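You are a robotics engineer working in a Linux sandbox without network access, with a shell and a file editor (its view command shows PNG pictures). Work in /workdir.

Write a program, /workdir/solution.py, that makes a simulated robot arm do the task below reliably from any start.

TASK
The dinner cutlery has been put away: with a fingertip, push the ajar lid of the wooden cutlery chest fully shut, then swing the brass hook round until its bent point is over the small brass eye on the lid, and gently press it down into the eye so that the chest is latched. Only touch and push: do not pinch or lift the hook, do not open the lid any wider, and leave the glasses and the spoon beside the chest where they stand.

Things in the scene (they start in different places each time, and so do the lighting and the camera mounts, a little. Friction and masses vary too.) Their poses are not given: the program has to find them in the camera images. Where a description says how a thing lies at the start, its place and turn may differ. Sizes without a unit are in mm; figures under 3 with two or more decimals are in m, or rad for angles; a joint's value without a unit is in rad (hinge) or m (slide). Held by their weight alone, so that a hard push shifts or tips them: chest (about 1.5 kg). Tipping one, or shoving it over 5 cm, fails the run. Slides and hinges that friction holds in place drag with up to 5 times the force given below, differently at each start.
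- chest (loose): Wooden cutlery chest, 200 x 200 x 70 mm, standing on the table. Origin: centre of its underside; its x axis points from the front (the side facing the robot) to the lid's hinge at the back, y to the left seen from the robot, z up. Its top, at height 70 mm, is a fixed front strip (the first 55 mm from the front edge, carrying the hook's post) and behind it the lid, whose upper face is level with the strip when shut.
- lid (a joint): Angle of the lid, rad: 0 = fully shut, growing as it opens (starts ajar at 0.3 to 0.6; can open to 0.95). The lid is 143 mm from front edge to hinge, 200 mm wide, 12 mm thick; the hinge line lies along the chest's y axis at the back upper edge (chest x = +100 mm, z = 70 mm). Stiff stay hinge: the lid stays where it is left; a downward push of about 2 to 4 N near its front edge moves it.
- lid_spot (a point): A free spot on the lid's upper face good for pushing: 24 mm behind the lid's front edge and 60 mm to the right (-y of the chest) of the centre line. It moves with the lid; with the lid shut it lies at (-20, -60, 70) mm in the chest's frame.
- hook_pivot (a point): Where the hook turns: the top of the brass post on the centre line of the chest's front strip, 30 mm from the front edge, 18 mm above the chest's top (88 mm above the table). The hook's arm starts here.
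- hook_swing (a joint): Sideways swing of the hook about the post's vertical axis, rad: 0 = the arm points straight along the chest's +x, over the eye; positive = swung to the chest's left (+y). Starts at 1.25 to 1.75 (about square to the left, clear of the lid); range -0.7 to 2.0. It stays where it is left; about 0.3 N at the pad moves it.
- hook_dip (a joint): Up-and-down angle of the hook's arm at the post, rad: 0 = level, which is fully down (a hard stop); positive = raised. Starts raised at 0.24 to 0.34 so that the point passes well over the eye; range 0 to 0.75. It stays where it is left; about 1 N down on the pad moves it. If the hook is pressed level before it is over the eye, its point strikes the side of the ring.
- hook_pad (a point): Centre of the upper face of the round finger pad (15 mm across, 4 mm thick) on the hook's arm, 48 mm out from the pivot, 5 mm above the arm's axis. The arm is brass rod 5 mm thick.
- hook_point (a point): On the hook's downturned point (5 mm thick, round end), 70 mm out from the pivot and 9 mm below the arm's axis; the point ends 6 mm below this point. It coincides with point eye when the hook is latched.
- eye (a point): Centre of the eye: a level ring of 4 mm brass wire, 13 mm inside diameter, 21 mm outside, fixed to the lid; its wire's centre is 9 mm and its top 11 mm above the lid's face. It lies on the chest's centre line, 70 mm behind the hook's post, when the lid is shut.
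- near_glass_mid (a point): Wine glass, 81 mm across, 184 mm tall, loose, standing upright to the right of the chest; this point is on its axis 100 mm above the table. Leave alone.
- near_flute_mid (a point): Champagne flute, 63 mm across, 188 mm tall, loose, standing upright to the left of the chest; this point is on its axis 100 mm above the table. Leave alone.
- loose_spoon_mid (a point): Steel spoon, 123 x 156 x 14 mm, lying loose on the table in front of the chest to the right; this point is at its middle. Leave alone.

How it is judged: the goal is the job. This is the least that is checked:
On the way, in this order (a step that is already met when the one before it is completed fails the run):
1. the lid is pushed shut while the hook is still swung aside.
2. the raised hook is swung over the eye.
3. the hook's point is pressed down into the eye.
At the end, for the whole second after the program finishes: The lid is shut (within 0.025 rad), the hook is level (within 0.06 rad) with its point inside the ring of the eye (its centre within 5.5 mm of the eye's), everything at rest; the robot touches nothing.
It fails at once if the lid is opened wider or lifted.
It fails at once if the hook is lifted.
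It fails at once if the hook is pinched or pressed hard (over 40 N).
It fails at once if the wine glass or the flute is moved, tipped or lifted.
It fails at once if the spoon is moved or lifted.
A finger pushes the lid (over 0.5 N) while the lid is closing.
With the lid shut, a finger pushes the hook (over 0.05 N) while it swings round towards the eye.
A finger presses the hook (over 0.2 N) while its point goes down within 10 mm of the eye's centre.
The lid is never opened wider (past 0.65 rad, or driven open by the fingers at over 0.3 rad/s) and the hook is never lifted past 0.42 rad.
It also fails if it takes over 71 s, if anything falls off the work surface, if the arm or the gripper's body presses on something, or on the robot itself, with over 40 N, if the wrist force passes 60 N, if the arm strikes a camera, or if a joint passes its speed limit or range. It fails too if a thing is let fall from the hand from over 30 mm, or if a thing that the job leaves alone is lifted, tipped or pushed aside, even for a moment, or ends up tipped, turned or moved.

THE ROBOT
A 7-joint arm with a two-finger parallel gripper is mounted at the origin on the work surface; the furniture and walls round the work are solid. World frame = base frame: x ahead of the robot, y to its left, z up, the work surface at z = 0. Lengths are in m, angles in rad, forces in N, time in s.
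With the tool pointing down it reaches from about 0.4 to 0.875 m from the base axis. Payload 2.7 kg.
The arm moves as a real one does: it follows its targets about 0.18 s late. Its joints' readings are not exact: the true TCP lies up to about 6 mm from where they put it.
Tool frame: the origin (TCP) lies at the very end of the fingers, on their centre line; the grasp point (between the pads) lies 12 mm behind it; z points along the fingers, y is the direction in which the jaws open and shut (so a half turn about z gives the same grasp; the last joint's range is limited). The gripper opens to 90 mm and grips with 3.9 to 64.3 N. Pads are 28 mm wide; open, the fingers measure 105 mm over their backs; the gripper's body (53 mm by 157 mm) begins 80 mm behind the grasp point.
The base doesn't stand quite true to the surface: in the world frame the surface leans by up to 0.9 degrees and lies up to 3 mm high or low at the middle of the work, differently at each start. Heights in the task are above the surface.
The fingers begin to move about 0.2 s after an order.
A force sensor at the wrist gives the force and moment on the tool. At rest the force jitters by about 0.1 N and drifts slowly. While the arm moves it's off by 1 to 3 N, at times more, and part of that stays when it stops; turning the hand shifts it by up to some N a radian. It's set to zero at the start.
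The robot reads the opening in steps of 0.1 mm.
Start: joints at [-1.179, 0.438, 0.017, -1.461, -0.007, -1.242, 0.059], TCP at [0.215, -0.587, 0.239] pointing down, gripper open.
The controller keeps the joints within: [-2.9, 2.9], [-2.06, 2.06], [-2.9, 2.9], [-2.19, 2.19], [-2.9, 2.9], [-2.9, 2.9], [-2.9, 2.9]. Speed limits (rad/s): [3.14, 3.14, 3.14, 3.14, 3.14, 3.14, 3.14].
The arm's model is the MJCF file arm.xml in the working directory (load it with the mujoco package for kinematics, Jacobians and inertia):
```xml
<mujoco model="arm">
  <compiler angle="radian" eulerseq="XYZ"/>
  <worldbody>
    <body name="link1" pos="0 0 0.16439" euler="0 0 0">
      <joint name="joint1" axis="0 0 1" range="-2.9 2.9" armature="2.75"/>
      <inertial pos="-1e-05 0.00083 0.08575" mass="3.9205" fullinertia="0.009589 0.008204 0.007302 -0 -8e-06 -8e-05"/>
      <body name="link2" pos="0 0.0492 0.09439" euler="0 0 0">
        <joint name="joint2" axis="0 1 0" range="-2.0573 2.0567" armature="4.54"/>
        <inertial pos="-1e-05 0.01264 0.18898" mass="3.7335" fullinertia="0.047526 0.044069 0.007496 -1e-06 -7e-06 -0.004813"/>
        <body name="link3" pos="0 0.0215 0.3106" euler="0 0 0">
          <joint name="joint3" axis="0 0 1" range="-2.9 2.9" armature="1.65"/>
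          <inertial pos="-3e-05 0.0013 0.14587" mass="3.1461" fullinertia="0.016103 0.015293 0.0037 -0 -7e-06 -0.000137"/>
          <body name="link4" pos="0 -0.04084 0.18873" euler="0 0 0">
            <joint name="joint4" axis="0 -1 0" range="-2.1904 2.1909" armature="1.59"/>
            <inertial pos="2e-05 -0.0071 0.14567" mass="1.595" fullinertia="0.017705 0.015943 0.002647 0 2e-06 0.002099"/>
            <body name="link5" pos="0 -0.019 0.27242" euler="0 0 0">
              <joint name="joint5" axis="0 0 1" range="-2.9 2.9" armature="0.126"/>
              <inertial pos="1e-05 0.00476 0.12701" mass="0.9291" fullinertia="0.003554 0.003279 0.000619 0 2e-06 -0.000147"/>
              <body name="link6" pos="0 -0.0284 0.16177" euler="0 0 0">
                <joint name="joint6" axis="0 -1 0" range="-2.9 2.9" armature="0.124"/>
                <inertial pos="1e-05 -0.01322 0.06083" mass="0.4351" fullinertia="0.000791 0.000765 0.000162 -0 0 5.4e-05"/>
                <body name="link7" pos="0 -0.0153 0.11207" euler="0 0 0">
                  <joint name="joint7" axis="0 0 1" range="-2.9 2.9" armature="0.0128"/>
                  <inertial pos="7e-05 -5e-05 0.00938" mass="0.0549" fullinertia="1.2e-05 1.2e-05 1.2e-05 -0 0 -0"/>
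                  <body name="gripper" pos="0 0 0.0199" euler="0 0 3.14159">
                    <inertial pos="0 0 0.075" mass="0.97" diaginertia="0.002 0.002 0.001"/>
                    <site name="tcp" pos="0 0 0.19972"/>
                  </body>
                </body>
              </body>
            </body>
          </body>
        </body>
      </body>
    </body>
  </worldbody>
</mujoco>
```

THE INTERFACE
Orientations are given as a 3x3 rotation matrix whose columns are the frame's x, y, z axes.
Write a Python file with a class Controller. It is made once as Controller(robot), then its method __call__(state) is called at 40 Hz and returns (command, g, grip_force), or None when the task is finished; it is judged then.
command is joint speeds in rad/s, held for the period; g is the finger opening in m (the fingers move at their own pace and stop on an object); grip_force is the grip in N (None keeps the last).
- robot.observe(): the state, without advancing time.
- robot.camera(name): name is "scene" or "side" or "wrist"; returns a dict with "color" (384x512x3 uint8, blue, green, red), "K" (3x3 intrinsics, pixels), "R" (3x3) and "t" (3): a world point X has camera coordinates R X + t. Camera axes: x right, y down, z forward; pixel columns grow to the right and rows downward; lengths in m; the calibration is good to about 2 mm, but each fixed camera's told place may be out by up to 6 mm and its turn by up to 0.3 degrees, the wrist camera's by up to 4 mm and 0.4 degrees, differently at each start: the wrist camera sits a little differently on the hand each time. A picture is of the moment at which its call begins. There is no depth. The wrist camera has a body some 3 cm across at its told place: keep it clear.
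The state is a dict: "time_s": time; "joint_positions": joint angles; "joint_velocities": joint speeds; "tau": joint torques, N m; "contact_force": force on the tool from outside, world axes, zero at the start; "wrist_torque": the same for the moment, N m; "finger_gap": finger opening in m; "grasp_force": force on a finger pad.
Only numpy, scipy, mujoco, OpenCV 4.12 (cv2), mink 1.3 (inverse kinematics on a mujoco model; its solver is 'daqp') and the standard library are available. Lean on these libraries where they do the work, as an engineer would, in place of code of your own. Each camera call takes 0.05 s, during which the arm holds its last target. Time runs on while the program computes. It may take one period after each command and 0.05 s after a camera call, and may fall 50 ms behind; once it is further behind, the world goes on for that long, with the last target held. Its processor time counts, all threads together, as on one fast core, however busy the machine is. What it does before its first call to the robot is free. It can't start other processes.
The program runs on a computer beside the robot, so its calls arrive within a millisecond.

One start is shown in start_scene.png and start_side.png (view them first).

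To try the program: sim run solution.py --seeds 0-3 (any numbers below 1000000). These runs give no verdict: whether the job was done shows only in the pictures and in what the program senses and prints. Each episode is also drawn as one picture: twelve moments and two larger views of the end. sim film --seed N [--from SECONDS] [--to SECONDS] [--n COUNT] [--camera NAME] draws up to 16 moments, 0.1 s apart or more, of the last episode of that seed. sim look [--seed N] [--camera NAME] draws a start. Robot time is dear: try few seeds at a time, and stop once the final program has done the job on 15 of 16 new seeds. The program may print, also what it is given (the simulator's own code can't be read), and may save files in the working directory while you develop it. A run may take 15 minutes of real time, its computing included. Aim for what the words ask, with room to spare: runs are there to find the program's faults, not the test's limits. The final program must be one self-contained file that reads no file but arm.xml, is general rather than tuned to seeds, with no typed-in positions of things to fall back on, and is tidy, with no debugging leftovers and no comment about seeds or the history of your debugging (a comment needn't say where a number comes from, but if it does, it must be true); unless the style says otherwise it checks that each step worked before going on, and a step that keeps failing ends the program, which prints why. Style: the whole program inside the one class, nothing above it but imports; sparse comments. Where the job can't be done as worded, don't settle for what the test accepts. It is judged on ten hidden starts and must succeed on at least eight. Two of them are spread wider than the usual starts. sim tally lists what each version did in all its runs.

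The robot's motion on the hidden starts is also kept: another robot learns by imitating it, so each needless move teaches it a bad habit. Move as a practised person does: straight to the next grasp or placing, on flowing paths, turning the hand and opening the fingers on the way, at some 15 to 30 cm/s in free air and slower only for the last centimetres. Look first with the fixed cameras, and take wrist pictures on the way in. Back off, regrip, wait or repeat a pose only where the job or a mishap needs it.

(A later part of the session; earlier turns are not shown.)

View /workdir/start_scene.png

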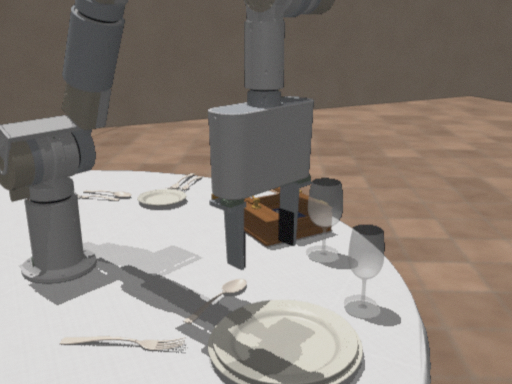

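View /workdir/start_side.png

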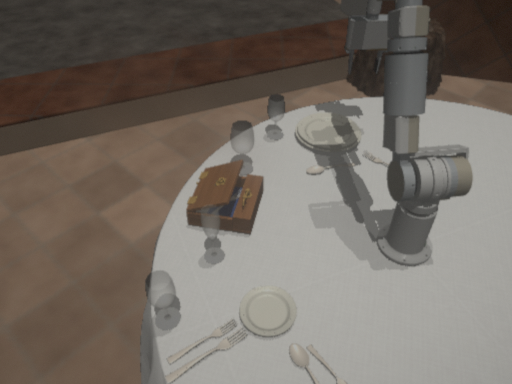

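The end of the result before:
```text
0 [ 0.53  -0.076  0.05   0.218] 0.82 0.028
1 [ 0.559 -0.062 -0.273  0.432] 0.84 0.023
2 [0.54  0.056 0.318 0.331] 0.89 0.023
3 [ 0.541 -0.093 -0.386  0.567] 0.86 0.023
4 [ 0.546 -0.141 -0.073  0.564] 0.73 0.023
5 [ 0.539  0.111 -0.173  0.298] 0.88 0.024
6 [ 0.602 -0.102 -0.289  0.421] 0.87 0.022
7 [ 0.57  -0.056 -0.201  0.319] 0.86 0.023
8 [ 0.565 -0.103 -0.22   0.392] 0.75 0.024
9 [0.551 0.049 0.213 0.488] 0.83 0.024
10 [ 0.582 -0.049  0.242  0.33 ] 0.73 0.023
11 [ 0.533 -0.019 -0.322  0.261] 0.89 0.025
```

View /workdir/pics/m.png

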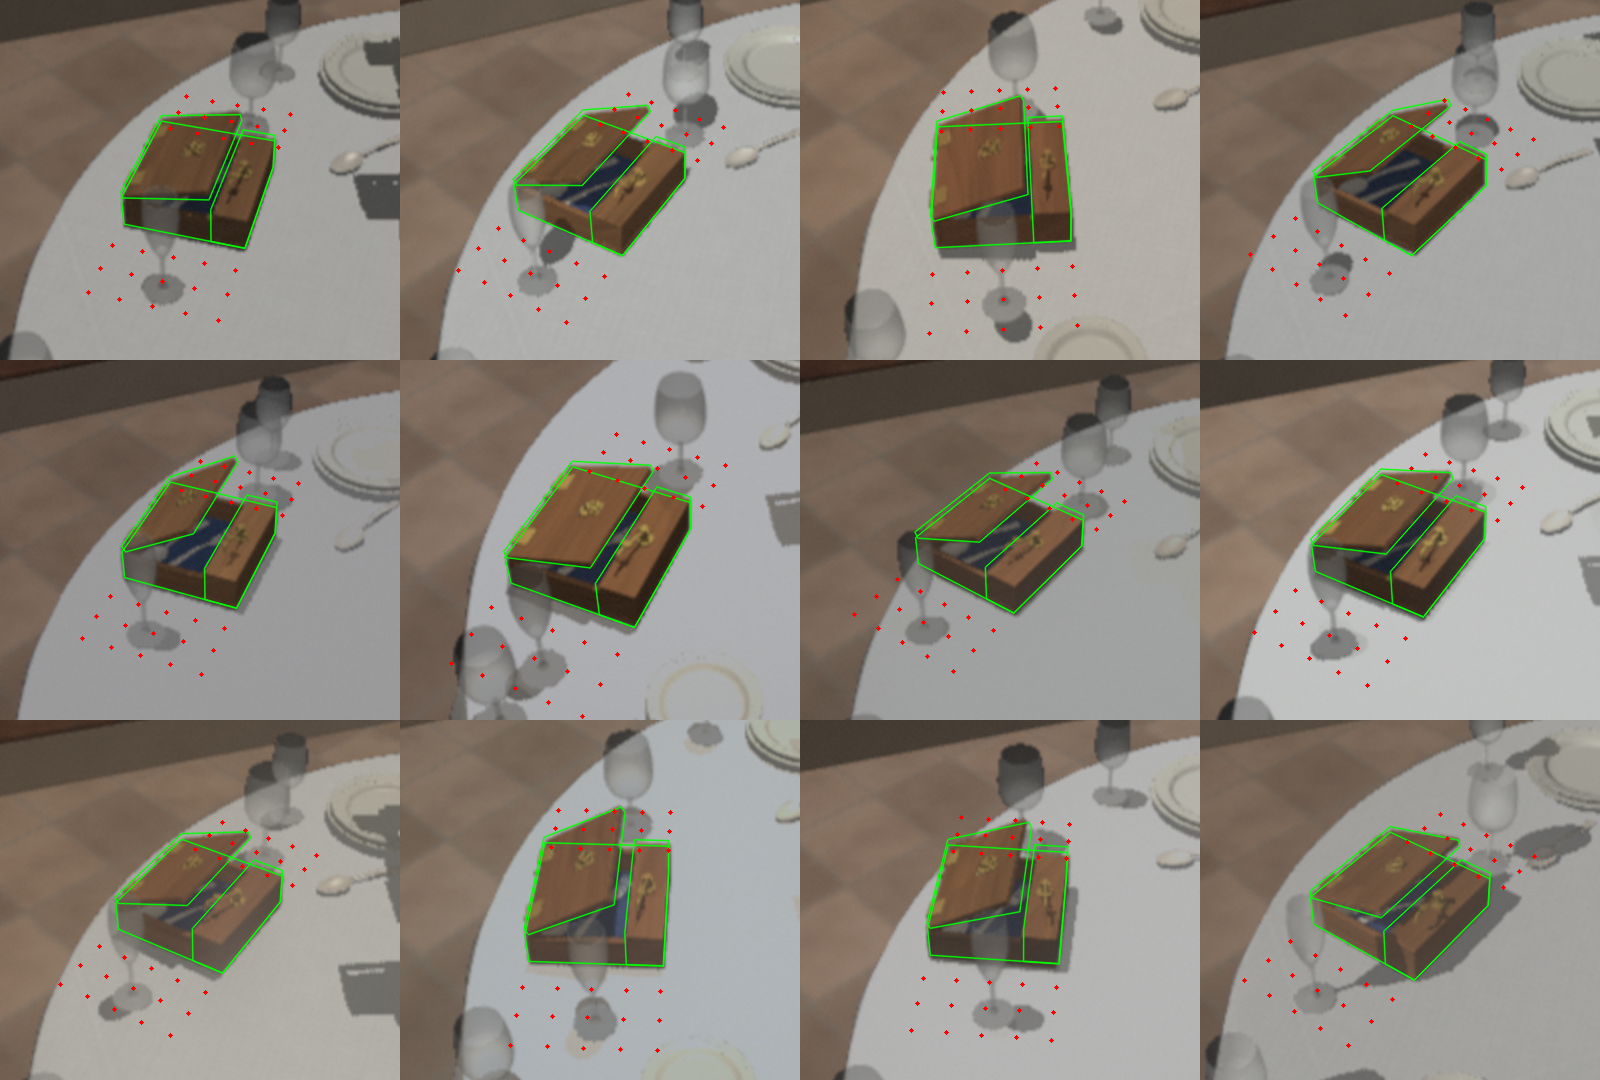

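```bash
cd /workdir; sed '/^if __name__/,$d' dev/coarse.py > dev/explore.py; cat >> dev/explore.py <<'E'
import mujoco, mink
class Controller:
    def __init__(s, robot):
        s.r=robot; s.m=mujoco.MjModel.from_xml_path('arm.xml'); s.d=mujoco.MjData(s.m)
        s.cfg=mink.Configuration(s.m)
        s.task=mink.FrameTask('tcp','site',1.,.5); s.post=mink.PostureTask(s.m,1e-2)
        s.job=s.run(); s.log=[]; s.pics=[]; s.g=0.
    def __call__(s, st):
        s.st=st
        return next(s.job,None)
    def tcp(s):
        s.d.qpos[:]=s.st['joint_positions'];mujoco.mj_kinematics(s.m,s.d);return s.d.site_xpos[0].copy()
    def step(s,p):
        s.p=p
        s.task.set_target(mink.SE3.from_rotation_and_translation(mink.SO3.from_matrix(Rz(p[3])@np.diag([1.,-1,-1])),p[:3]))
        s.post.set_target(s.cfg.q*[1,1,.9,1,.9,1,1])
        v=mink.solve_ik(s.cfg,[s.task,s.post],.025,'daqp',1e-6); s.cfg.integrate_inplace(v,.025)
        s.log.append(np.r_[s.st['time_s'],p[:3],s.tcp(),s.st['contact_force'],s.cfg.q,s.st['joint_positions'],s.st['finger_gap']])
        return v,s.g,20.
    def go(s,p,T,stop=None):
        a=s.p.copy();n=int(T*40)
        for i in range(1,n+1):
            u=i/n;yield s.step(a+(p-a)*u*u*(3-2*u))
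            if stop and stop():return
    def pic(s):
        s.pics.append({n:s.r.camera(n) for n in ('wrist','side','scene')}|{'st':s.st})
    def run(s):
        s.cfg.update(s.st['joint_positions']); p=s.tcp();R=s.d.site_xmat[0]
        s.p=np.r_[p,np.arctan2(R[3],R[0])]
        c,_=coarse(s.r.camera('side'));print(c)
        W=lambda x,y,z:np.r_[Rz(c[2])@[x,y,z]+[c[0],c[1],0],c[2]]
        yield from s.go(W(-.02,-.045,.27),2.5);yield from s.go(s.p,.5);s.pic()
        yield from s.go(W(-.015,-.045,.19),1);yield from s.go(s.p,.5);s.pic()
        f0=s.st['contact_force'][2]
        yield from s.go(W(-.018,-.045,.078),3,lambda:s.st['contact_force'][2]-f0>25)
        for i in range(200):
            if s.st['contact_force'][2]-f0>22 or s.p[2]<.055:break
            yield s.step(s.p-[0,0,.0002,0])
        yield from s.go(s.p,.5);z=s.tcp()[2]-.07;print('z',z);s.pic()
        yield from s.go(W(-.02,-.045,.092+z),.7);yield from s.go(s.p,.5);s.pic()
        yield from s.go(W(-.02,-.045,.14+z),.7);yield from s.go(W(-.12,.03,.14+z),1);yield from s.go(W(-.12,.03,.092+z),.7);yield from s.go(s.p,.5);s.pic()
        for a0,a1 in ((2.6,1.2),(1.2,.7),(.7,.5),(.5,.35)):
            for u in np.linspace(0,1,40):
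                a=a0+(a1-a0)*u*u*(3-2*u);q=W(-.07+.05*np.cos(a),.05*np.sin(a),.092+z)
                if u==0:yield from s.go(q,.3)
                yield s.step(q)
            yield from s.go(s.p,.4);s.pic()
        yield from s.go(s.p+[0,.005,.04,0],.7);yield from s.go(W(-.025,0,.13+z),.6);yield from s.go(s.p,.4);s.pic()
        pickle.dump((c,np.array(s.log),s.pics),open('/workdir/data/ex_%.3f_%.3f.pkl'%tuple(c[:2]),'wb'))
E
sim run dev/explore.py --seeds 0-2; ls data pics
```

```text
seed 0: ran (25.0 s)
  peaks (forces smoothed over 0.04 s; joint_speed as a share of its limit): {'wrist_N': 30.9, 'joint_speed': 0.18}
  printed:
    [ 0.54327051 -0.09013451 -0.38275879  0.57312393]
    z -0.0009111233277842301
seed 1: ran (25.35 s)
  peaks (forces smoothed over 0.04 s; joint_speed as a share of its limit): {'wrist_N': 30.18, 'joint_speed': 0.23}
  printed:
    [0.53987413 0.0550864  0.31539524 0.31019816]
    z -0.0038577452192436745
seed 2: ran (25.37 s)
  peaks (forces smoothed over 0.04 s; joint_speed as a share of its limit): {'wrist_N': 30.76, 'joint_speed': 0.19}
  printed:
    [ 0.55921067 -0.05980588 -0.34878386  0.43722012]
    z -0.0039312277762623415
seed 0 drawn, picture: /workdir/pics/film_15_0.png
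seed 1 drawn, picture: /workdir/pics/film_15_1.png
seed 2 drawn, picture: /workdir/pics/film_15_2.png
3 run
data:
ex_0.540_0.055.pkl
ex_0.543_-0.090.pkl
ex_0.559_-0.060.pkl
start0.pkl
start1.pkl
start10.pkl
start11.pkl
start2.pkl
start3.pkl
start4.pkl
start5.pkl
start6.pkl
start7.pkl
start8.pkl
start9.pkl

pics:
film_15_0.png
film_15_1.png
film_15_2.png
look_1.png
look_2.png
look_3.png
look_4.png
m.png
m_scene.png
m_side.png
```

```bash
cd /workdir; cat > dev/m3.py <<'E'
import pickle,cv2,numpy as np,glob
for j,f in enumerate(sorted(glob.glob('data/ex_*'))):
    c,L,P=pickle.load(open(f,'rb'))
    ims=[p['wrist']['color'] for p in P]+[P[-2]['side']['color'],P[-2]['scene']['color']]
    cv2.imwrite(f'pics/w{j}.png',np.vstack([np.hstack(ims[i:i+4]) for i in (0,4,8)]))
np.set_printoptions(precision=1,suppress=True,linewidth=200)
for r in L[::6]:print('%.2f'%r[0],r[1:4]*1e3,(r[4:7]-r[1:4])*1e3,r[7:10],(r[17:24]-r[10:17])*1e3,r[24].round(4))
E
python3 dev/m3.py
```

View /workdir/pics/w0.png

View /workdir/pics/w1.png

```text
0.00 [ 214.8 -586.4  237.6] [-0.1 -0.1 -0. ] [0. 0. 0.] [-1.2  1.   1.3  1.7 -0.4 -2.3  0.4] 0.0896
0.20 [ 219.  -579.6  238.1] [-4.4 -6.9 -0.4] [-0.1 -0.1 -0.5] [-13.9  10.    4.5  14.3  -1.9  -6.    2.9] 0.0896
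0.35 [ 229.  -563.8  239.1] [-10.7 -18.9  -0.1] [-1.  -0.9 -0.3] [-31.   24.8   3.8  37.1  -1.9 -11.2   3.7] 0.0822
0.50 [ 244.  -540.1  240.7] [-17.6 -28.9  -1. ] [-0.1 -0.8 -0.2] [-45.4  37.5  -1.6  52.6  -0.8 -14.    2.2] 0.0648
0.65 [ 263.2 -509.8  242.7] [-24.  -37.9  -1.3] [-1.1  0.9  0.2] [-59.4  46.3  -8.6  62.7   1.  -14.8  -1.3] 0.0468
0.80 [ 285.7 -474.2  245. ] [-30.8 -46.1  -1.5] [-0.5 -0.4  1.9] [-73.3  51.  -18.5  66.4   3.2 -13.6  -8.1] 0.0288
0.95 [ 310.7 -434.5  247.6] [-35.2 -52.4  -1.8] [-0.3 -0.4  0.2] [-87.2  51.3 -25.1  63.9   5.3 -10.5 -16.5] 0.0108
1.10 [ 337.5 -392.1  250.4] [-36.9 -56.4  -2.1] [ 0.4 -0.4  0.8] [-99.5  46.9 -28.1  55.5   7.1  -6.3 -24.4] 0.0006
1.25 [ 365.2 -348.3  253.3] [-37.8 -58.6  -2.3] [-0.3 -0.9 -1. ] [-109.5   38.1  -30.    42.4    8.6   -1.7  -31.8] 0.0004
1.40 [ 393.1 -304.2  256.2] [-38.3 -59.7  -2.4] [ 1.4 -1.8 -2.1] [-116.6   26.   -29.9   26.3    8.     2.5  -37.1] 0.0004
1.55 [ 420.2 -261.1  259.1] [-37.1 -59.4  -2.4] [ 0.5  1.  -1.3] [-119.8   12.1  -27.3    9.     8.1    8.   -39.2] 0.0004
1.70 [ 445.9 -220.5  261.8] [-34.1 -57.7  -2.2] [ 0.7 -0.5 -1.1] [-118.7   -1.8  -22.1   -7.4    8.4   15.3  -37.7] 0.0004
1.85 [ 469.4 -183.4  264.2] [-33.4 -52.4  -3.7] [ 0.8  0.6 -0.6] [-113.2  -14.1  -15.1  -25.9    8.5   17.4  -32.9] 0.0004
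2.00 [ 489.7 -151.2  266.3] [-31.6 -45.8  -1.8] [-1.8  1.8 -0.3] [-103.2  -28.5   -7.2  -39.1    8.1   18.1  -25.8] 0.0004
2.15 [ 506.2 -125.1  268. ] [-26.5 -37.8   0. ] [-0.1  0.3 -0.5] [-89.5 -34.4   1.8 -42.4   6.8  18.  -17.8] 0.0004
2.30 [ 517.9 -106.5  269.3] [-19.4 -25.3   0.7] [ 1.5  0.6 -0. ] [-72.4 -33.5  15.6 -40.1   4.8  16.4 -10. ] 0.0004
2.45 [524.2 -96.6 269.9] [-12.1 -13.    1.4] [-0.3  0.6 -0.2] [-52.2 -28.2  24.6 -31.8   1.3  13.2  -3.3] 0.0004
2.60 [525.  -95.3 270. ] [-4.9 -2.9  2.3] [0.3 0.9 0.3] [-31.4 -18.6  27.9 -17.7  -3.6   6.9   2.6] 0.0004
2.75 [525.  -95.3 270. ] [-1.2 -1.1  1.8] [ 0.2  0.8 -0.3] [-19.8  -9.6  22.6  -7.7  -7.4   3.    5.9] 0.0004
2.90 [525.  -95.3 270. ] [-0.3 -1.   1. ] [-0.2  0.6 -0.1] [-13.9  -5.   16.   -3.8  -5.9   1.3   4.4] 0.0004
3.05 [525.  -95.3 269.9] [ 0.1 -0.7  0.9] [0.  0.2 0. ] [-9.9 -3.2 11.3 -1.7 -3.9  0.4  3.1] 0.0004
3.35 [525.4 -95.4 263.5] [-0.1 -0.1  7. ] [0.2 0.2 0.3] [ -5.3  -6.7   6.4   8.6  -1.9 -14.    1.7] 0.0004
3.50 [526.2 -95.7 250.1] [ 0.7 -0.1 18.2] [0.2 0.5 1.1] [ -4.8 -14.3   6.1  26.1  -1.7 -37.2   1.8] 0.0004
3.65 [527.2 -96.1 233. ] [ 1.   0.  23.8] [ 0.2 -0.4  0.3] [ -3.4 -20.1   4.7  32.7  -1.4 -47.7   1.7] 0.0004
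3.80 [528.2 -96.4 215.3] [-0.3  0.3 24.2] [0.2 1.1 1.1] [ -2.1 -22.6   3.2  30.6  -1.  -51.    1.4] 0.0004
3.95 [529.1 -96.7 200.3] [-0.6  0.3 21.3] [0.7 0.8 0.4] [ -1.1 -21.4   1.9  25.4  -0.7 -45.6   1.1] 0.0004
4.10 [529.7 -96.9 191.3] [-0.4  0.2 14.6] [ 0.1  0.1 -0.2] [ -0.5 -15.4   1.   16.7  -0.4 -31.2   0.7] 0.0004
4.25 [529.7 -97.  190. ] [-0.  -0.   5.2] [ 0.2  0.6 -0.1] [ -0.2  -5.5   0.3   6.   -0.2 -11.    0.3] 0.0004
4.40 [529.7 -97.  190. ] [ 0.4 -0.1  1.6] [-0.1  0.4 -0.1] [-0.1 -1.6  0.1  1.9 -0.2 -2.4  0.1] 0.0004
4.55 [529.7 -97.  190. ] [ 0.6 -0.2  1.2] [0.2 0.5 0.1] [-0.1 -1.3 -0.   1.3 -0.2 -0.4  0. ] 0.0004
4.70 [529.7 -97.  190. ] [ 0.6 -0.2  1.1] [0.1 0.4 0.3] [-0.  -1.2 -0.   1.1 -0.2 -0.1  0. ] 0.0004
5.00 [529.7 -97.  188.9] [ 0.5 -0.2  1.9] [ 0.1  0.5 -0. ] [-0.1 -1.9  0.   2.2 -0.2 -2.4  0. ] 0.0004
5.15 [529.6 -96.9 186.3] [ 0.7 -0.2  3.7] [-0.1  0.2  0.1] [-0.2 -3.6  0.1  4.5 -0.2 -6.   0. ] 0.0004
5.30 [529.5 -96.9 182.5] [ 0.7 -0.2  5.4] [-0.1  0.6 -0.2] [ -0.2  -5.3   0.1   6.7  -0.3 -10.    0. ] 0.0004
5.45 [529.4 -96.9 177.4] [ 0.7 -0.2  6.9] [-0.1  0.3  0.1] [ -0.2  -6.9   0.1   8.5  -0.3 -13.6  -0. ] 0.0004
5.60 [529.3 -96.8 171.4] [ 0.7 -0.3  8.2] [-0.2  1.1  0.4] [ -0.2  -8.3   0.1  10.1  -0.4 -16.6  -0. ] 0.0004
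5.75 [529.1 -96.7 164.6] [ 0.8 -0.3  9.4] [0.4 0.1 0.2] [ -0.2  -9.7   0.1  11.2  -0.4 -19.2  -0.1] 0.0004
5.90 [528.9 -96.7 157.2] [ 0.8 -0.3 10.3] [ 0.4 -0.3  0.3] [ -0.2 -10.9   0.   12.1  -0.5 -21.2  -0.1] 0.0004
6.05 [528.7 -96.6 149.2] [ 0.8 -0.3 11. ] [-0.7  0.7  0.8] [ -0.2 -11.9  -0.   12.5  -0.5 -22.8  -0.2] 0.0004
6.20 [528.5 -96.5 141. ] [ 0.9 -0.1 11.4] [ 0.3  0.8 -0.2] [ -0.1 -12.8  -0.1  12.7   0.5 -23.8  -0.3] 0.0004
6.35 [528.3 -96.4 132.6] [ 0.9 -0.1 11.6] [-0.   1.6  0.1] [ -0.1 -13.4  -0.1  12.6   0.5 -24.4  -0.4] 0.0004
6.50 [528.1 -96.4 124.2] [ 0.9 -0.1 11.7] [0.1 0.1 0.2] [ -0.1 -13.8  -0.1  12.2   0.5 -24.4  -0.5] 0.0004
6.65 [527.9 -96.3 116.1] [ 0.6 -0.1 12.3] [-3.   0.9  8.1] [ -0.1 -14.9  -0.2  12.5   0.5 -26.9  -0.6] 0.0004
6.80 [527.7 -96.2 108.3] [ 0.6 -0.1 12.3] [-2.1  2.2  8.6] [ -0.1 -15.5  -0.3  11.8   0.6 -26.4  -0.7] 0.0004
6.95 [527.5 -96.2 101. ] [ 0.1 -0.1 11.5] [-3.4  2.   8.8] [ -0.1 -15.   -0.4  10.5   0.6 -25.5  -0.8] 0.0004
7.10 [527.3 -96.1  94.5] [-0.3 -0.1 10.5] [-3.9  2.4  8.8] [ -0.1 -14.   -0.5   9.    0.7 -24.   -0.9] 0.0004
7.25 [527.2 -96.   88.8] [-0.7 -0.1  9.2] [-4.8  2.4  8.7] [ -0.1 -12.7  -0.5   7.4   0.7 -22.   -1. ] 0.0004
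7.40 [527.1 -96.   84.1] [-1.1 -0.1  7.7] [-4.9  3.   7.9] [ -0.1 -11.   -0.6   5.8   0.8 -19.4  -1.1] 0.0004
7.55 [527.  -96.   80.7] [-1.4 -0.   6. ] [-4.6  3.1  8. ] [ -0.1  -8.9  -0.6   4.1   0.8 -16.2  -1.2] 0.0004
7.70 [526.9 -95.9  78.6] [-1.6 -0.   4.2] [-5.   3.8  7.5] [ -0.1  -6.4  -0.7   2.4   0.9 -12.5  -1.2] 0.0004
7.85 [526.9 -95.9  77.8] [-1.7  0.   2.3] [-5.3  3.2  7.2] [-0.1 -3.8 -0.7  0.8  0.9 -8.6 -1.2] 0.0004
8.00 [526.9 -95.9  76.6] [-1.8  0.   2.2] [-5.   3.8  7.6] [-0.  -3.8 -0.7  0.6  0.9 -8.4 -1.3] 0.0004
8.15 [526.9 -95.9  75.4] [-1.8  0.   2.3] [-5.   3.5  7.5] [-0.  -3.9 -0.7  0.6  0.9 -8.5 -1.3] 0.0004
8.30 [526.9 -95.9  74.2] [-1.9  0.1  2.3] [-5.3  4.3  7.4] [-0.  -3.9 -0.7  0.5  1.  -8.6 -1.3] 0.0004
8.45 [526.9 -95.9  73. ] [-2.   0.1  2.2] [-4.9  3.9  7.1] [ 0.  -3.9 -0.7  0.4  1.  -8.7 -1.3] 0.0004
8.60 [526.9 -95.9  71.8] [-2.   0.1  2.2] [-5.   4.2  6.9] [ 0.  -3.9 -0.7  0.4  1.  -8.7 -1.3] 0.0004
8.75 [526.9 -95.9  70.6] [-2.   0.1  2.2] [-4.9  4.1  6.9] [ 0.  -3.9 -0.8  0.4  1.  -8.6 -1.3] 0.0004
8.90 [526.9 -95.9  69.4] [-2.1  0.1  2.2] [-5.1  4.6  7.1] [ 0.  -3.9 -0.8  0.3  1.  -8.7 -1.3] 0.0004
9.05 [526.9 -95.9  68.2] [-2.1  0.1  2.2] [-5.2  4.1  7.1] [ 0.  -3.9 -0.8  0.3  1.  -8.7 -1.3] 0.0004
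9.20 [526.9 -95.9  67. ] [-2.1  0.1  2.2] [-5.1  4.8  6.7] [ 0.  -3.9 -0.8  0.2  1.  -8.7 -1.3] 0.0004
9.35 [526.9 -95.9  65.8] [-2.1  0.2  2.2] [-5.4  2.9  7.3] [ 0.4 -3.9 -0.8  0.2  0.9 -8.8 -1.3] 0.0004
9.50 [526.9 -95.9  64.6] [-2.1  0.2  2.2] [-5.8  2.7  7.3] [ 0.4 -3.9 -0.8  0.2  0.9 -8.8 -1.3] 0.0004
9.65 [526.9 -95.9  63.4] [-2.1  0.2  3. ] [-8.1  3.2 16.4] [  0.4  -5.1  -0.8   0.9   0.9 -10.8  -1.3] 0.0004
9.80 [526.9 -95.9  62.6] [-2.1  0.2  3.6] [-10.5   3.7  23.5] [  0.4  -5.8  -0.9   1.5   0.9 -12.2  -1.3] 0.0004
9.95 [526.9 -95.9  62.6] [-2.   0.2  3.5] [-12.1   4.1  27.3] [  0.4  -5.6  -0.9   1.5   0.8 -12.1  -1.3] 0.0004
10.10 [526.9 -95.9  62.6] [-2.   0.2  3.5] [-12.6   4.2  27.8] [  0.4  -5.6  -0.9   1.5   0.8 -12.   -1.3] 0.0004
10.25 [526.9 -95.9  62.6] [-2.   0.2  3.5] [-12.6   4.1  27.8] [  0.4  -5.6  -0.9   1.5   0.8 -12.   -1.3] 0.0004
10.55 [526.7 -95.9  65.6] [-1.8  0.1  0.5] [-12.6   4.2  27.9] [ 0.2 -0.8 -0.8  0.1  0.8 -5.8 -1.4] 0.0004
10.70 [526.2 -95.7  72.6] [-1.3 -0.1 -6.6] [-12.5   4.2  27.9] [-0.1 10.3 -0.6 -3.4  0.6  8.8 -1.5] 0.0004
10.85 [525.6 -95.5  80.6] [ -0.6  -0.3 -13.8] [ 0.6 -0.1 -0. ] [-0.6 21.3 -0.3 -7.6  0.5 25.1 -1.7] 0.0004
11.00 [525.1 -95.3  86.7] [ -3.1  -0.1 -14.5] [-0.3  0.5 -0.4] [ -0.8  20.8  -0.3 -10.7   0.5  22.4  -1.4] 0.0004
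11.15 [525.  -95.3  88.1] [-1.1 -0.  -6.1] [-0.2  0.9  0.2] [-0.1  8.5 -0.4 -4.7  0.6 10.2 -0.8] 0.0004
11.30 [525.  -95.3  88.1] [ 0.2  0.  -0.9] [-0.2  0.5  0.4] [ 0.4  1.2 -0.5 -0.9  0.7  3.  -0.4] 0.0004
11.45 [525.  -95.3  88.1] [0.3 0.  0.2] [0.  0.4 0.1] [ 0.4 -0.3 -0.6  0.1  0.7  0.9 -0.2] 0.0004
11.60 [525.  -95.3  88.1] [0.5 0.  0.5] [-0.1  0.4  0. ] [ 0.5 -0.6 -0.7  0.5  0.7  0.3 -0.1] 0.0004
11.90 [525.  -95.3  93.7] [ 0.5  0.  -4.8] [-0.   0.3  0. ] [ 0.5  6.9 -0.7 -3.6  0.8 11.9 -0. ] 0.0004
12.05 [525.  -95.3 107. ] [  0.2   0.  -14.1] [ 0.1  0.3 -0.2] [  0.5  19.5  -0.7 -11.4   0.8  31.3  -0. ] 0.0004
12.20 [525.  -95.3 122.1] [  0.4   0.  -18.1] [ 0.7 -0.3  0.1] [  0.6  24.1  -0.8 -15.7   0.8  40.9  -0.1] 0.0004
12.35 [525.  -95.3 133.4] [  0.8  -0.  -14.9] [0.  0.6 0.5] [  0.7  19.   -0.9 -13.9   0.9  35.3  -0.1] 0.0004
12.50 [524.5 -94.5 136.1] [ 1.5 -0.8 -5.3] [ 0.3 -0.5  0.3] [-0.6  7.6 -1.  -3.6  0.9 14.6 -1.3] 0.0004
12.65 [517.9 -84.4 136.1] [  7.7 -10.8  -0. ] [-0.2 -0.3  0.2] [-18.   14.   -1.2  21.    1.   -3.4 -17.1] 0.0004
12.80 [505.8 -65.8 136.1] [ 17.4 -23.    2.8] [1.  0.8 0.8] [-39.2  28.2  -2.3  50.    0.9 -15.8 -37.7] 0.0004
12.95 [490.9 -42.9 136.1] [ 19.2 -29.6   1.6] [ 0.5 -0.7  0.4] [-52.4  36.2  -5.   57.2   1.2 -20.5 -53.9] 0.0004
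13.10 [475.9 -20.1 136.1] [ 19.6 -31.7   1.3] [ 0.8  0.6 -0.1] [-56.7  36.2  -8.6  54.8   1.2 -17.9 -61.4] 0.0004
13.25 [463.8  -1.5 136.1] [ 17.1 -27.    1.4] [0.2 2.1 0.3] [-51.4  29.4  -7.6  44.5   1.1 -14.2 -56.9] 0.0004
13.40 [457.2   8.6 136.1] [ 11.1 -17.1   1.3] [ 0.3  0.6 -0.4] [-34.7  16.9  -3.9  26.8   0.2  -8.5 -37.7] 0.0004
13.55 [456.7   9.4 133.4] [ 3.6 -4.8  3.7] [-0.5  1.1 -0.1] [-12.4  -0.5   1.7  10.5  -0.8  -9.4 -11.2] 0.0004
13.70 [456.7   9.4 122.1] [ 1.8 -0.4 13.5] [ 0.1  0.2 -0. ] [ -4.5 -19.4   4.1  14.2  -1.4 -29.3  -1.7] 0.0004
13.85 [456.7   9.4 107. ] [ 2.5  1.2 22.1] [ 0.3 -0.2  0.1] [ -2.7 -35.3   5.6  19.   -1.8 -44.3   0.2] 0.0004
14.00 [456.7   9.4  93.7] [ 1.7  2.  20.1] [-0.5 -0.1  0.3] [ -2.  -32.7   6.7  16.9  -2.1 -43.8   0.5] 0.0004
14.15 [456.7   9.4  88.1] [ 0.9  1.3 10.9] [0.7 0.3 0.2] [ -1.4 -18.    5.    9.3  -2.4 -25.4   0.8] 0.0004
14.30 [456.7   9.4  88.1] [0.4 0.1 2.7] [ 0.3  0.8 -0.5] [-1.1 -4.3  2.4  2.5 -2.7 -6.6  1.1] 0.0004
14.45 [456.7   9.4  88.1] [ 0.8 -0.3  1.1] [0.1 0.5 0.1] [-0.7 -1.5  1.3  1.2 -2.9 -1.2  1.3] 0.0004
14.60 [456.7   9.4  88.1] [ 1.  -0.2  1. ] [-0.   0.6  0.2] [-0.5 -1.4  0.7  1.  -2.  -0.1  1.1] 0.0004
14.90 [458.1   7.7  88.1] [-0.6  1.6  0.7] [0.1 0.5 0.2] [ 3.5 -3.2  0.4 -2.4 -0.7  1.1  4.3] 0.0004
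15.05 [461.6   3.5  88.1] [-4.4  5.8  0. ] [-0.   0.4  0.3] [ 12.9  -7.1   0.8 -10.8  -0.7   4.   10.9] 0.0004
15.20 [462.9   3.7  88.1] [-4.8  3.2 -1.3] [ 0.2  1.2 -0.2] [  8.2  -4.5  -0.4 -11.2  -0.    5.1   2.8] 0.0004
15.35 [469.8   8.2  88.1] [-7.2 -3.2 -0.2] [-0.4  0.6  0.4] [ -2.  -11.7  -4.  -19.    1.5   9.9  -9.2] 0.0004
15.50 [482.6  12.9  88.1] [-14.4  -7.5   0.4] [-0.7  0.8  0.2] [ -6.5 -23.1  -7.8 -35.1   3.5  14.  -13. ] 0.0004
15.65 [498.4  13.9  88.1] [-19.7  -7.5   0.6] [-0.8 -0.5  0.2] [ -3.5 -30.7 -10.1 -47.1   4.9  17.2  -4.1] 0.0004
15.80 [513.1  10.1  88.1] [-19.3   0.3   0.5] [-0.6  1.8  1.3] [  7.1 -30.5  -5.4 -47.4   5.2  18.3   8.3] 0.0004
15.95 [522.9   4.5  88.1] [-14.1   7.7   0.6] [0.3 0.2 0.4] [ 16.9 -23.1  -0.3 -35.7   1.3  13.9  16.3] 0.0004
16.10 [526.4   1.7  88.1] [-6.1  6.6  0.5] [-1.1  1.2  0.1] [ 11.4 -11.6   2.  -17.   -0.3   7.4  11.5] 0.0004
16.25 [526.4   1.7  88.1] [-0.9  2.9  0.5] [-1.1 -0.1  0.2] [ 2.1 -3.4  3.9 -3.6 -1.4  1.7  4.3] 0.0004
16.40 [526.4   1.7  88.1] [0.6 2.2 0.6] [-0.6  0.5 -0.2] [-0.5 -1.7  5.3 -0.4 -2.1  0.5  1.7] 0.0004
16.70 [526.4   1.7  88.1] [1.1 1.3 0.8] [-0.2  1.2 -0.2] [-1.2 -1.2  4.5  0.8 -2.6  0.1  0.3] 0.0004
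16.85 [526.4   1.7  88.1] [ 1.2 -0.1  0.9] [ 0.3  1.1 -0. ] [-1.7 -1.2  2.5  1.1 -3.   0.2  0.4] 0.0004
17.00 [526.4   1.7  88.1] [ 1.  -0.9  0.9] [ 0.4  0.9 -0. ] [-2.  -1.1  1.3  0.9 -2.6  0.2  0.4] 0.0004
17.15 [527.9   0.3  88.1] [-0.7  0.4  0.8] [0.1 1.4 0.2] [ 0.8 -3.3  0.6 -3.  -1.1  1.7  2.8] 0.0004
17.30 [531.   -2.9  88.1] [-3.   3.3  0.7] [-0.9  0.7  0.4] [ 7.  -6.2 -0.1 -8.1 -0.8  3.   6.9] 0.0004
17.45 [534.4  -7.2  88.1] [-3.9  6.4  0.6] [-0.7  1.  -0.6] [ 12.8  -7.5  -0.1 -10.5  -0.4   4.   10.1] 0.0004
17.60 [537.3 -12.   88.1] [-3.4  6.9  0.7] [-0.   0.8  0.4] [13.3 -7.2  0.1 -9.8 -0.4  4.2 11.7] 0.0004
17.75 [539.4 -16.1  88.1] [-2.2  6.   0.7] [-1.1  0.4 -0.9] [11.2 -5.6  0.4 -7.2 -0.4  3.3 10.9] 0.0004
17.90 [540.3 -18.5  88.1] [-0.9  3.9  0.7] [-0.9  0.5  0.1] [ 6.9 -3.5  0.6 -3.7 -0.3  1.9  7.3] 0.0004
18.05 [540.4 -18.7  88.1] [0.4 1.3 0.7] [-0.2  0.7  0.3] [ 1.8 -1.6  0.6 -0.4 -0.2  0.7  2.3] 0.0004
18.20 [540.4 -18.7  88.1] [0.7 0.4 0.7] [-0.2  1.1  0. ] [ 0.3 -1.   0.5  0.6 -0.1  0.2  0.5] 0.0004
18.35 [540.4 -18.7  88.1] [ 0.7 -0.4  0.8] [-0.   1.  -0.1] [ 0.1 -0.9 -0.8  0.9 -0.1  0.2  0.1] 0.0004
18.65 [540.4 -18.7  88.1] [ 0.7 -0.4  0.8] [-0.1  1.2 -0. ] [ 0.1 -0.9 -0.8  0.9 -0.1  0.2 -0. ] 0.0004
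18.80 [540.4 -18.7  88.1] [ 0.7 -0.4  0.8] [-0.1  1.1 -0. ] [ 0.1 -0.9 -0.7  0.9 -0.1  0.2 -0. ] 0.0004
18.95 [540.5 -19.1  88.1] [0.6 0.1 0.8] [-0.1  1.2 -0. ] [ 0.9 -1.1 -0.7  0.5 -0.1  0.4  0.8] 0.0004
19.10 [541.  -20.5  88.1] [0.1 1.3 0.7] [0.1 1.  0.1] [ 3.1 -1.8 -0.6 -0.9 -0.1  0.9  2.7] 0.0004
19.25 [541.6 -22.5  88.1] [-0.2  2.   0.8] [-0.3  0.9 -0.1] [ 4.3 -2.2 -0.5 -1.2 -0.2  0.4  4.4] 0.0004
19.40 [542.2 -24.7  88.1] [-0.2  2.4  0.8] [-0.4  1.1 -0.1] [ 4.9 -2.2 -0.4 -1.4 -0.3  0.5  5.2] 0.0004
19.55 [542.6 -26.7  88.1] [-0.   2.3  0.8] [-0.3  1.1 -0.1] [ 4.7 -2.  -0.3 -1.1 -0.3  0.5  5. ] 0.0004
19.70 [542.8 -28.1  88.1] [0.2 1.7 0.7] [-0.6  1.  -0.1] [ 3.5 -1.6 -0.3 -0.4 -0.3  0.4  3.7] 0.0004
19.85 [542.9 -28.4  88.1] [0.5 0.5 0.8] [-0.5  0.7 -0.1] [ 1.4 -1.1 -0.4  0.4 -0.3  0.1  1.5] 0.0004
20.00 [542.9 -28.4  88.1] [ 0.6 -0.1  0.8] [-0.4  0.9 -0.1] [ 0.3 -0.9 -0.5  0.8 -0.2  0.   0.3] 0.0004
20.15 [542.9 -28.4  88.1] [ 0.6 -0.3  0.8] [-0.3  1.1 -0.2] [ 0.1 -0.8 -0.6  0.8 -0.2 -0.   0. ] 0.0004
20.45 [542.9 -28.4  88.1] [ 0.6 -0.3  0.8] [-0.4  1.1 -0.1] [ 0.1 -0.8 -0.6  0.9 -0.1 -0.  -0. ] 0.0004
20.60 [542.9 -28.4  88.1] [ 0.6 -0.4  0.8] [-0.4  1.1 -0.1] [ 0.  -0.8 -0.7  0.9 -0.1 -0.  -0.1] 0.0004
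20.75 [542.9 -28.5  88.1] [ 0.6 -0.3  0.8] [-0.4  1.1 -0.2] [ 0.2 -0.9 -0.7  0.8 -0.1  0.   0.2] 0.0004
20.90 [543.  -29.4  88.1] [0.5 0.5 0.8] [-0.5  0.8 -0.1] [ 1.6 -1.2 -0.6  0.3 -0.2  0.2  1.8] 0.0004
21.05 [543.2 -30.8  88.1] [0.3 1.3 0.8] [0.  1.4 0.1] [ 3.  -1.6 -0.4 -0.3 -0.2  0.5  3.1] 0.0004
21.20 [543.3 -32.5  88.1] [0.8 1.8 1.2] [-0.6  1.2 -0.1] [ 3.7 -2.  -0.3  0.2 -0.3  0.7  3.9] 0.0004
21.35 [543.4 -34.1  88.1] [0.9 1.8 0.8] [0.1 1.2 0.7] [ 3.8 -1.1 -0.2  0.5 -0.4  0.7  4. ] 0.0004
21.50 [543.4 -35.3  88.1] [0.8 1.5 0.8] [0.5 1.1 0.5] [ 3.1 -1.  -0.2  0.8 -0.4  0.2  3.2] 0.0004
21.65 [543.4 -35.8  88.1] [0.8 0.7 0.8] [0.1 0.9 0.5] [ 1.7 -0.9 -0.3  0.9 -0.3  0.2  1.7] 0.0004
21.80 [543.4 -35.8  88.1] [0.7 0.1 0.7] [0.6 0.8 0.4] [ 0.4 -0.8 -0.4  1.   0.6  0.1  0.4] 0.0004
21.95 [543.4 -35.8  88.1] [ 0.7 -0.   0.7] [0.7 0.9 0.4] [ 0.2 -0.8 -0.5  1.   0.7  0.1  0. ] 0.0004
22.25 [543.4 -35.7  88.7] [ 0.7 -0.2  0.2] [0.7 0.9 0.5] [-0.1  0.1 -0.6  0.6  0.7  1.4 -0.2] 0.0004
22.40 [543.4 -34.8  96. ] [ 0.2 -1.1 -7.2] [0.3 0.5 0.5] [-1.6 10.2 -0.8 -5.   0.8 15.5 -2. ] 0.0004
22.55 [543.4 -33.3 108.1] [ -1.3  -2.6 -17.2] [ 0.4  0.9 -1.1] [ -4.2  25.   -1.1 -10.8   1.   29.   -4.9] 0.0004
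22.70 [543.4 -31.8 120.1] [ -0.8  -4.1 -17.9] [-0.   0.6  0.5] [ -6.7  25.2  -1.4 -12.6   1.1  33.   -4.7] 0.0004
22.85 [543.4 -30.9 127.5] [  0.2  -4.2 -11.3] [-0.4  0.5 -0.3] [-6.8 15.2 -1.5 -8.9  1.2 24.3 -3.2] 0.0004
23.00 [542.9 -32.3 127.9] [ 1.3 -0.7 -2.3] [-0.7  0.1  0.4] [-1.   3.8 -0.7 -0.7  0.8  7.   1.9] 0.0004
23.15 [540.5 -38.5 127.3] [3.3 6.  1. ] [-0.1  0.4  0.4] [ 9.7  1.9  1.6  6.  -0.3 -1.6 14.4] 0.0004
23.30 [537.7 -46.  126.6] [ 6.2 12.3  2.7] [-0.1  0.9  0.1] [19.8  2.5  3.6 12.  -1.3 -5.3 18.8] 0.0004
23.45 [535.9 -50.9 126.1] [ 5.6 10.7  3.1] [0.3 0.4 0.9] [16.7  1.7  4.  12.  -1.5 -7.6 14.5] 0.0004
23.60 [535.7 -51.3 126.1] [2.2 4.8 1.5] [0.4 0.3 0.5] [ 6.7  0.2  2.7  5.  -0.9 -4.2  4.5] 0.0004
23.75 [535.7 -51.3 126.1] [1.2 1.9 1. ] [0.4 0.7 0.4] [ 2.1 -0.4  1.6  2.4 -0.4 -1.8  0.6] 0.0004
23.90 [535.7 -51.3 126.1] [0.9 1.  0.8] [-0.1  0.4  0.4] [ 1.  -0.6  0.9  1.6 -0.  -0.8 -0.2] 0.0004
```

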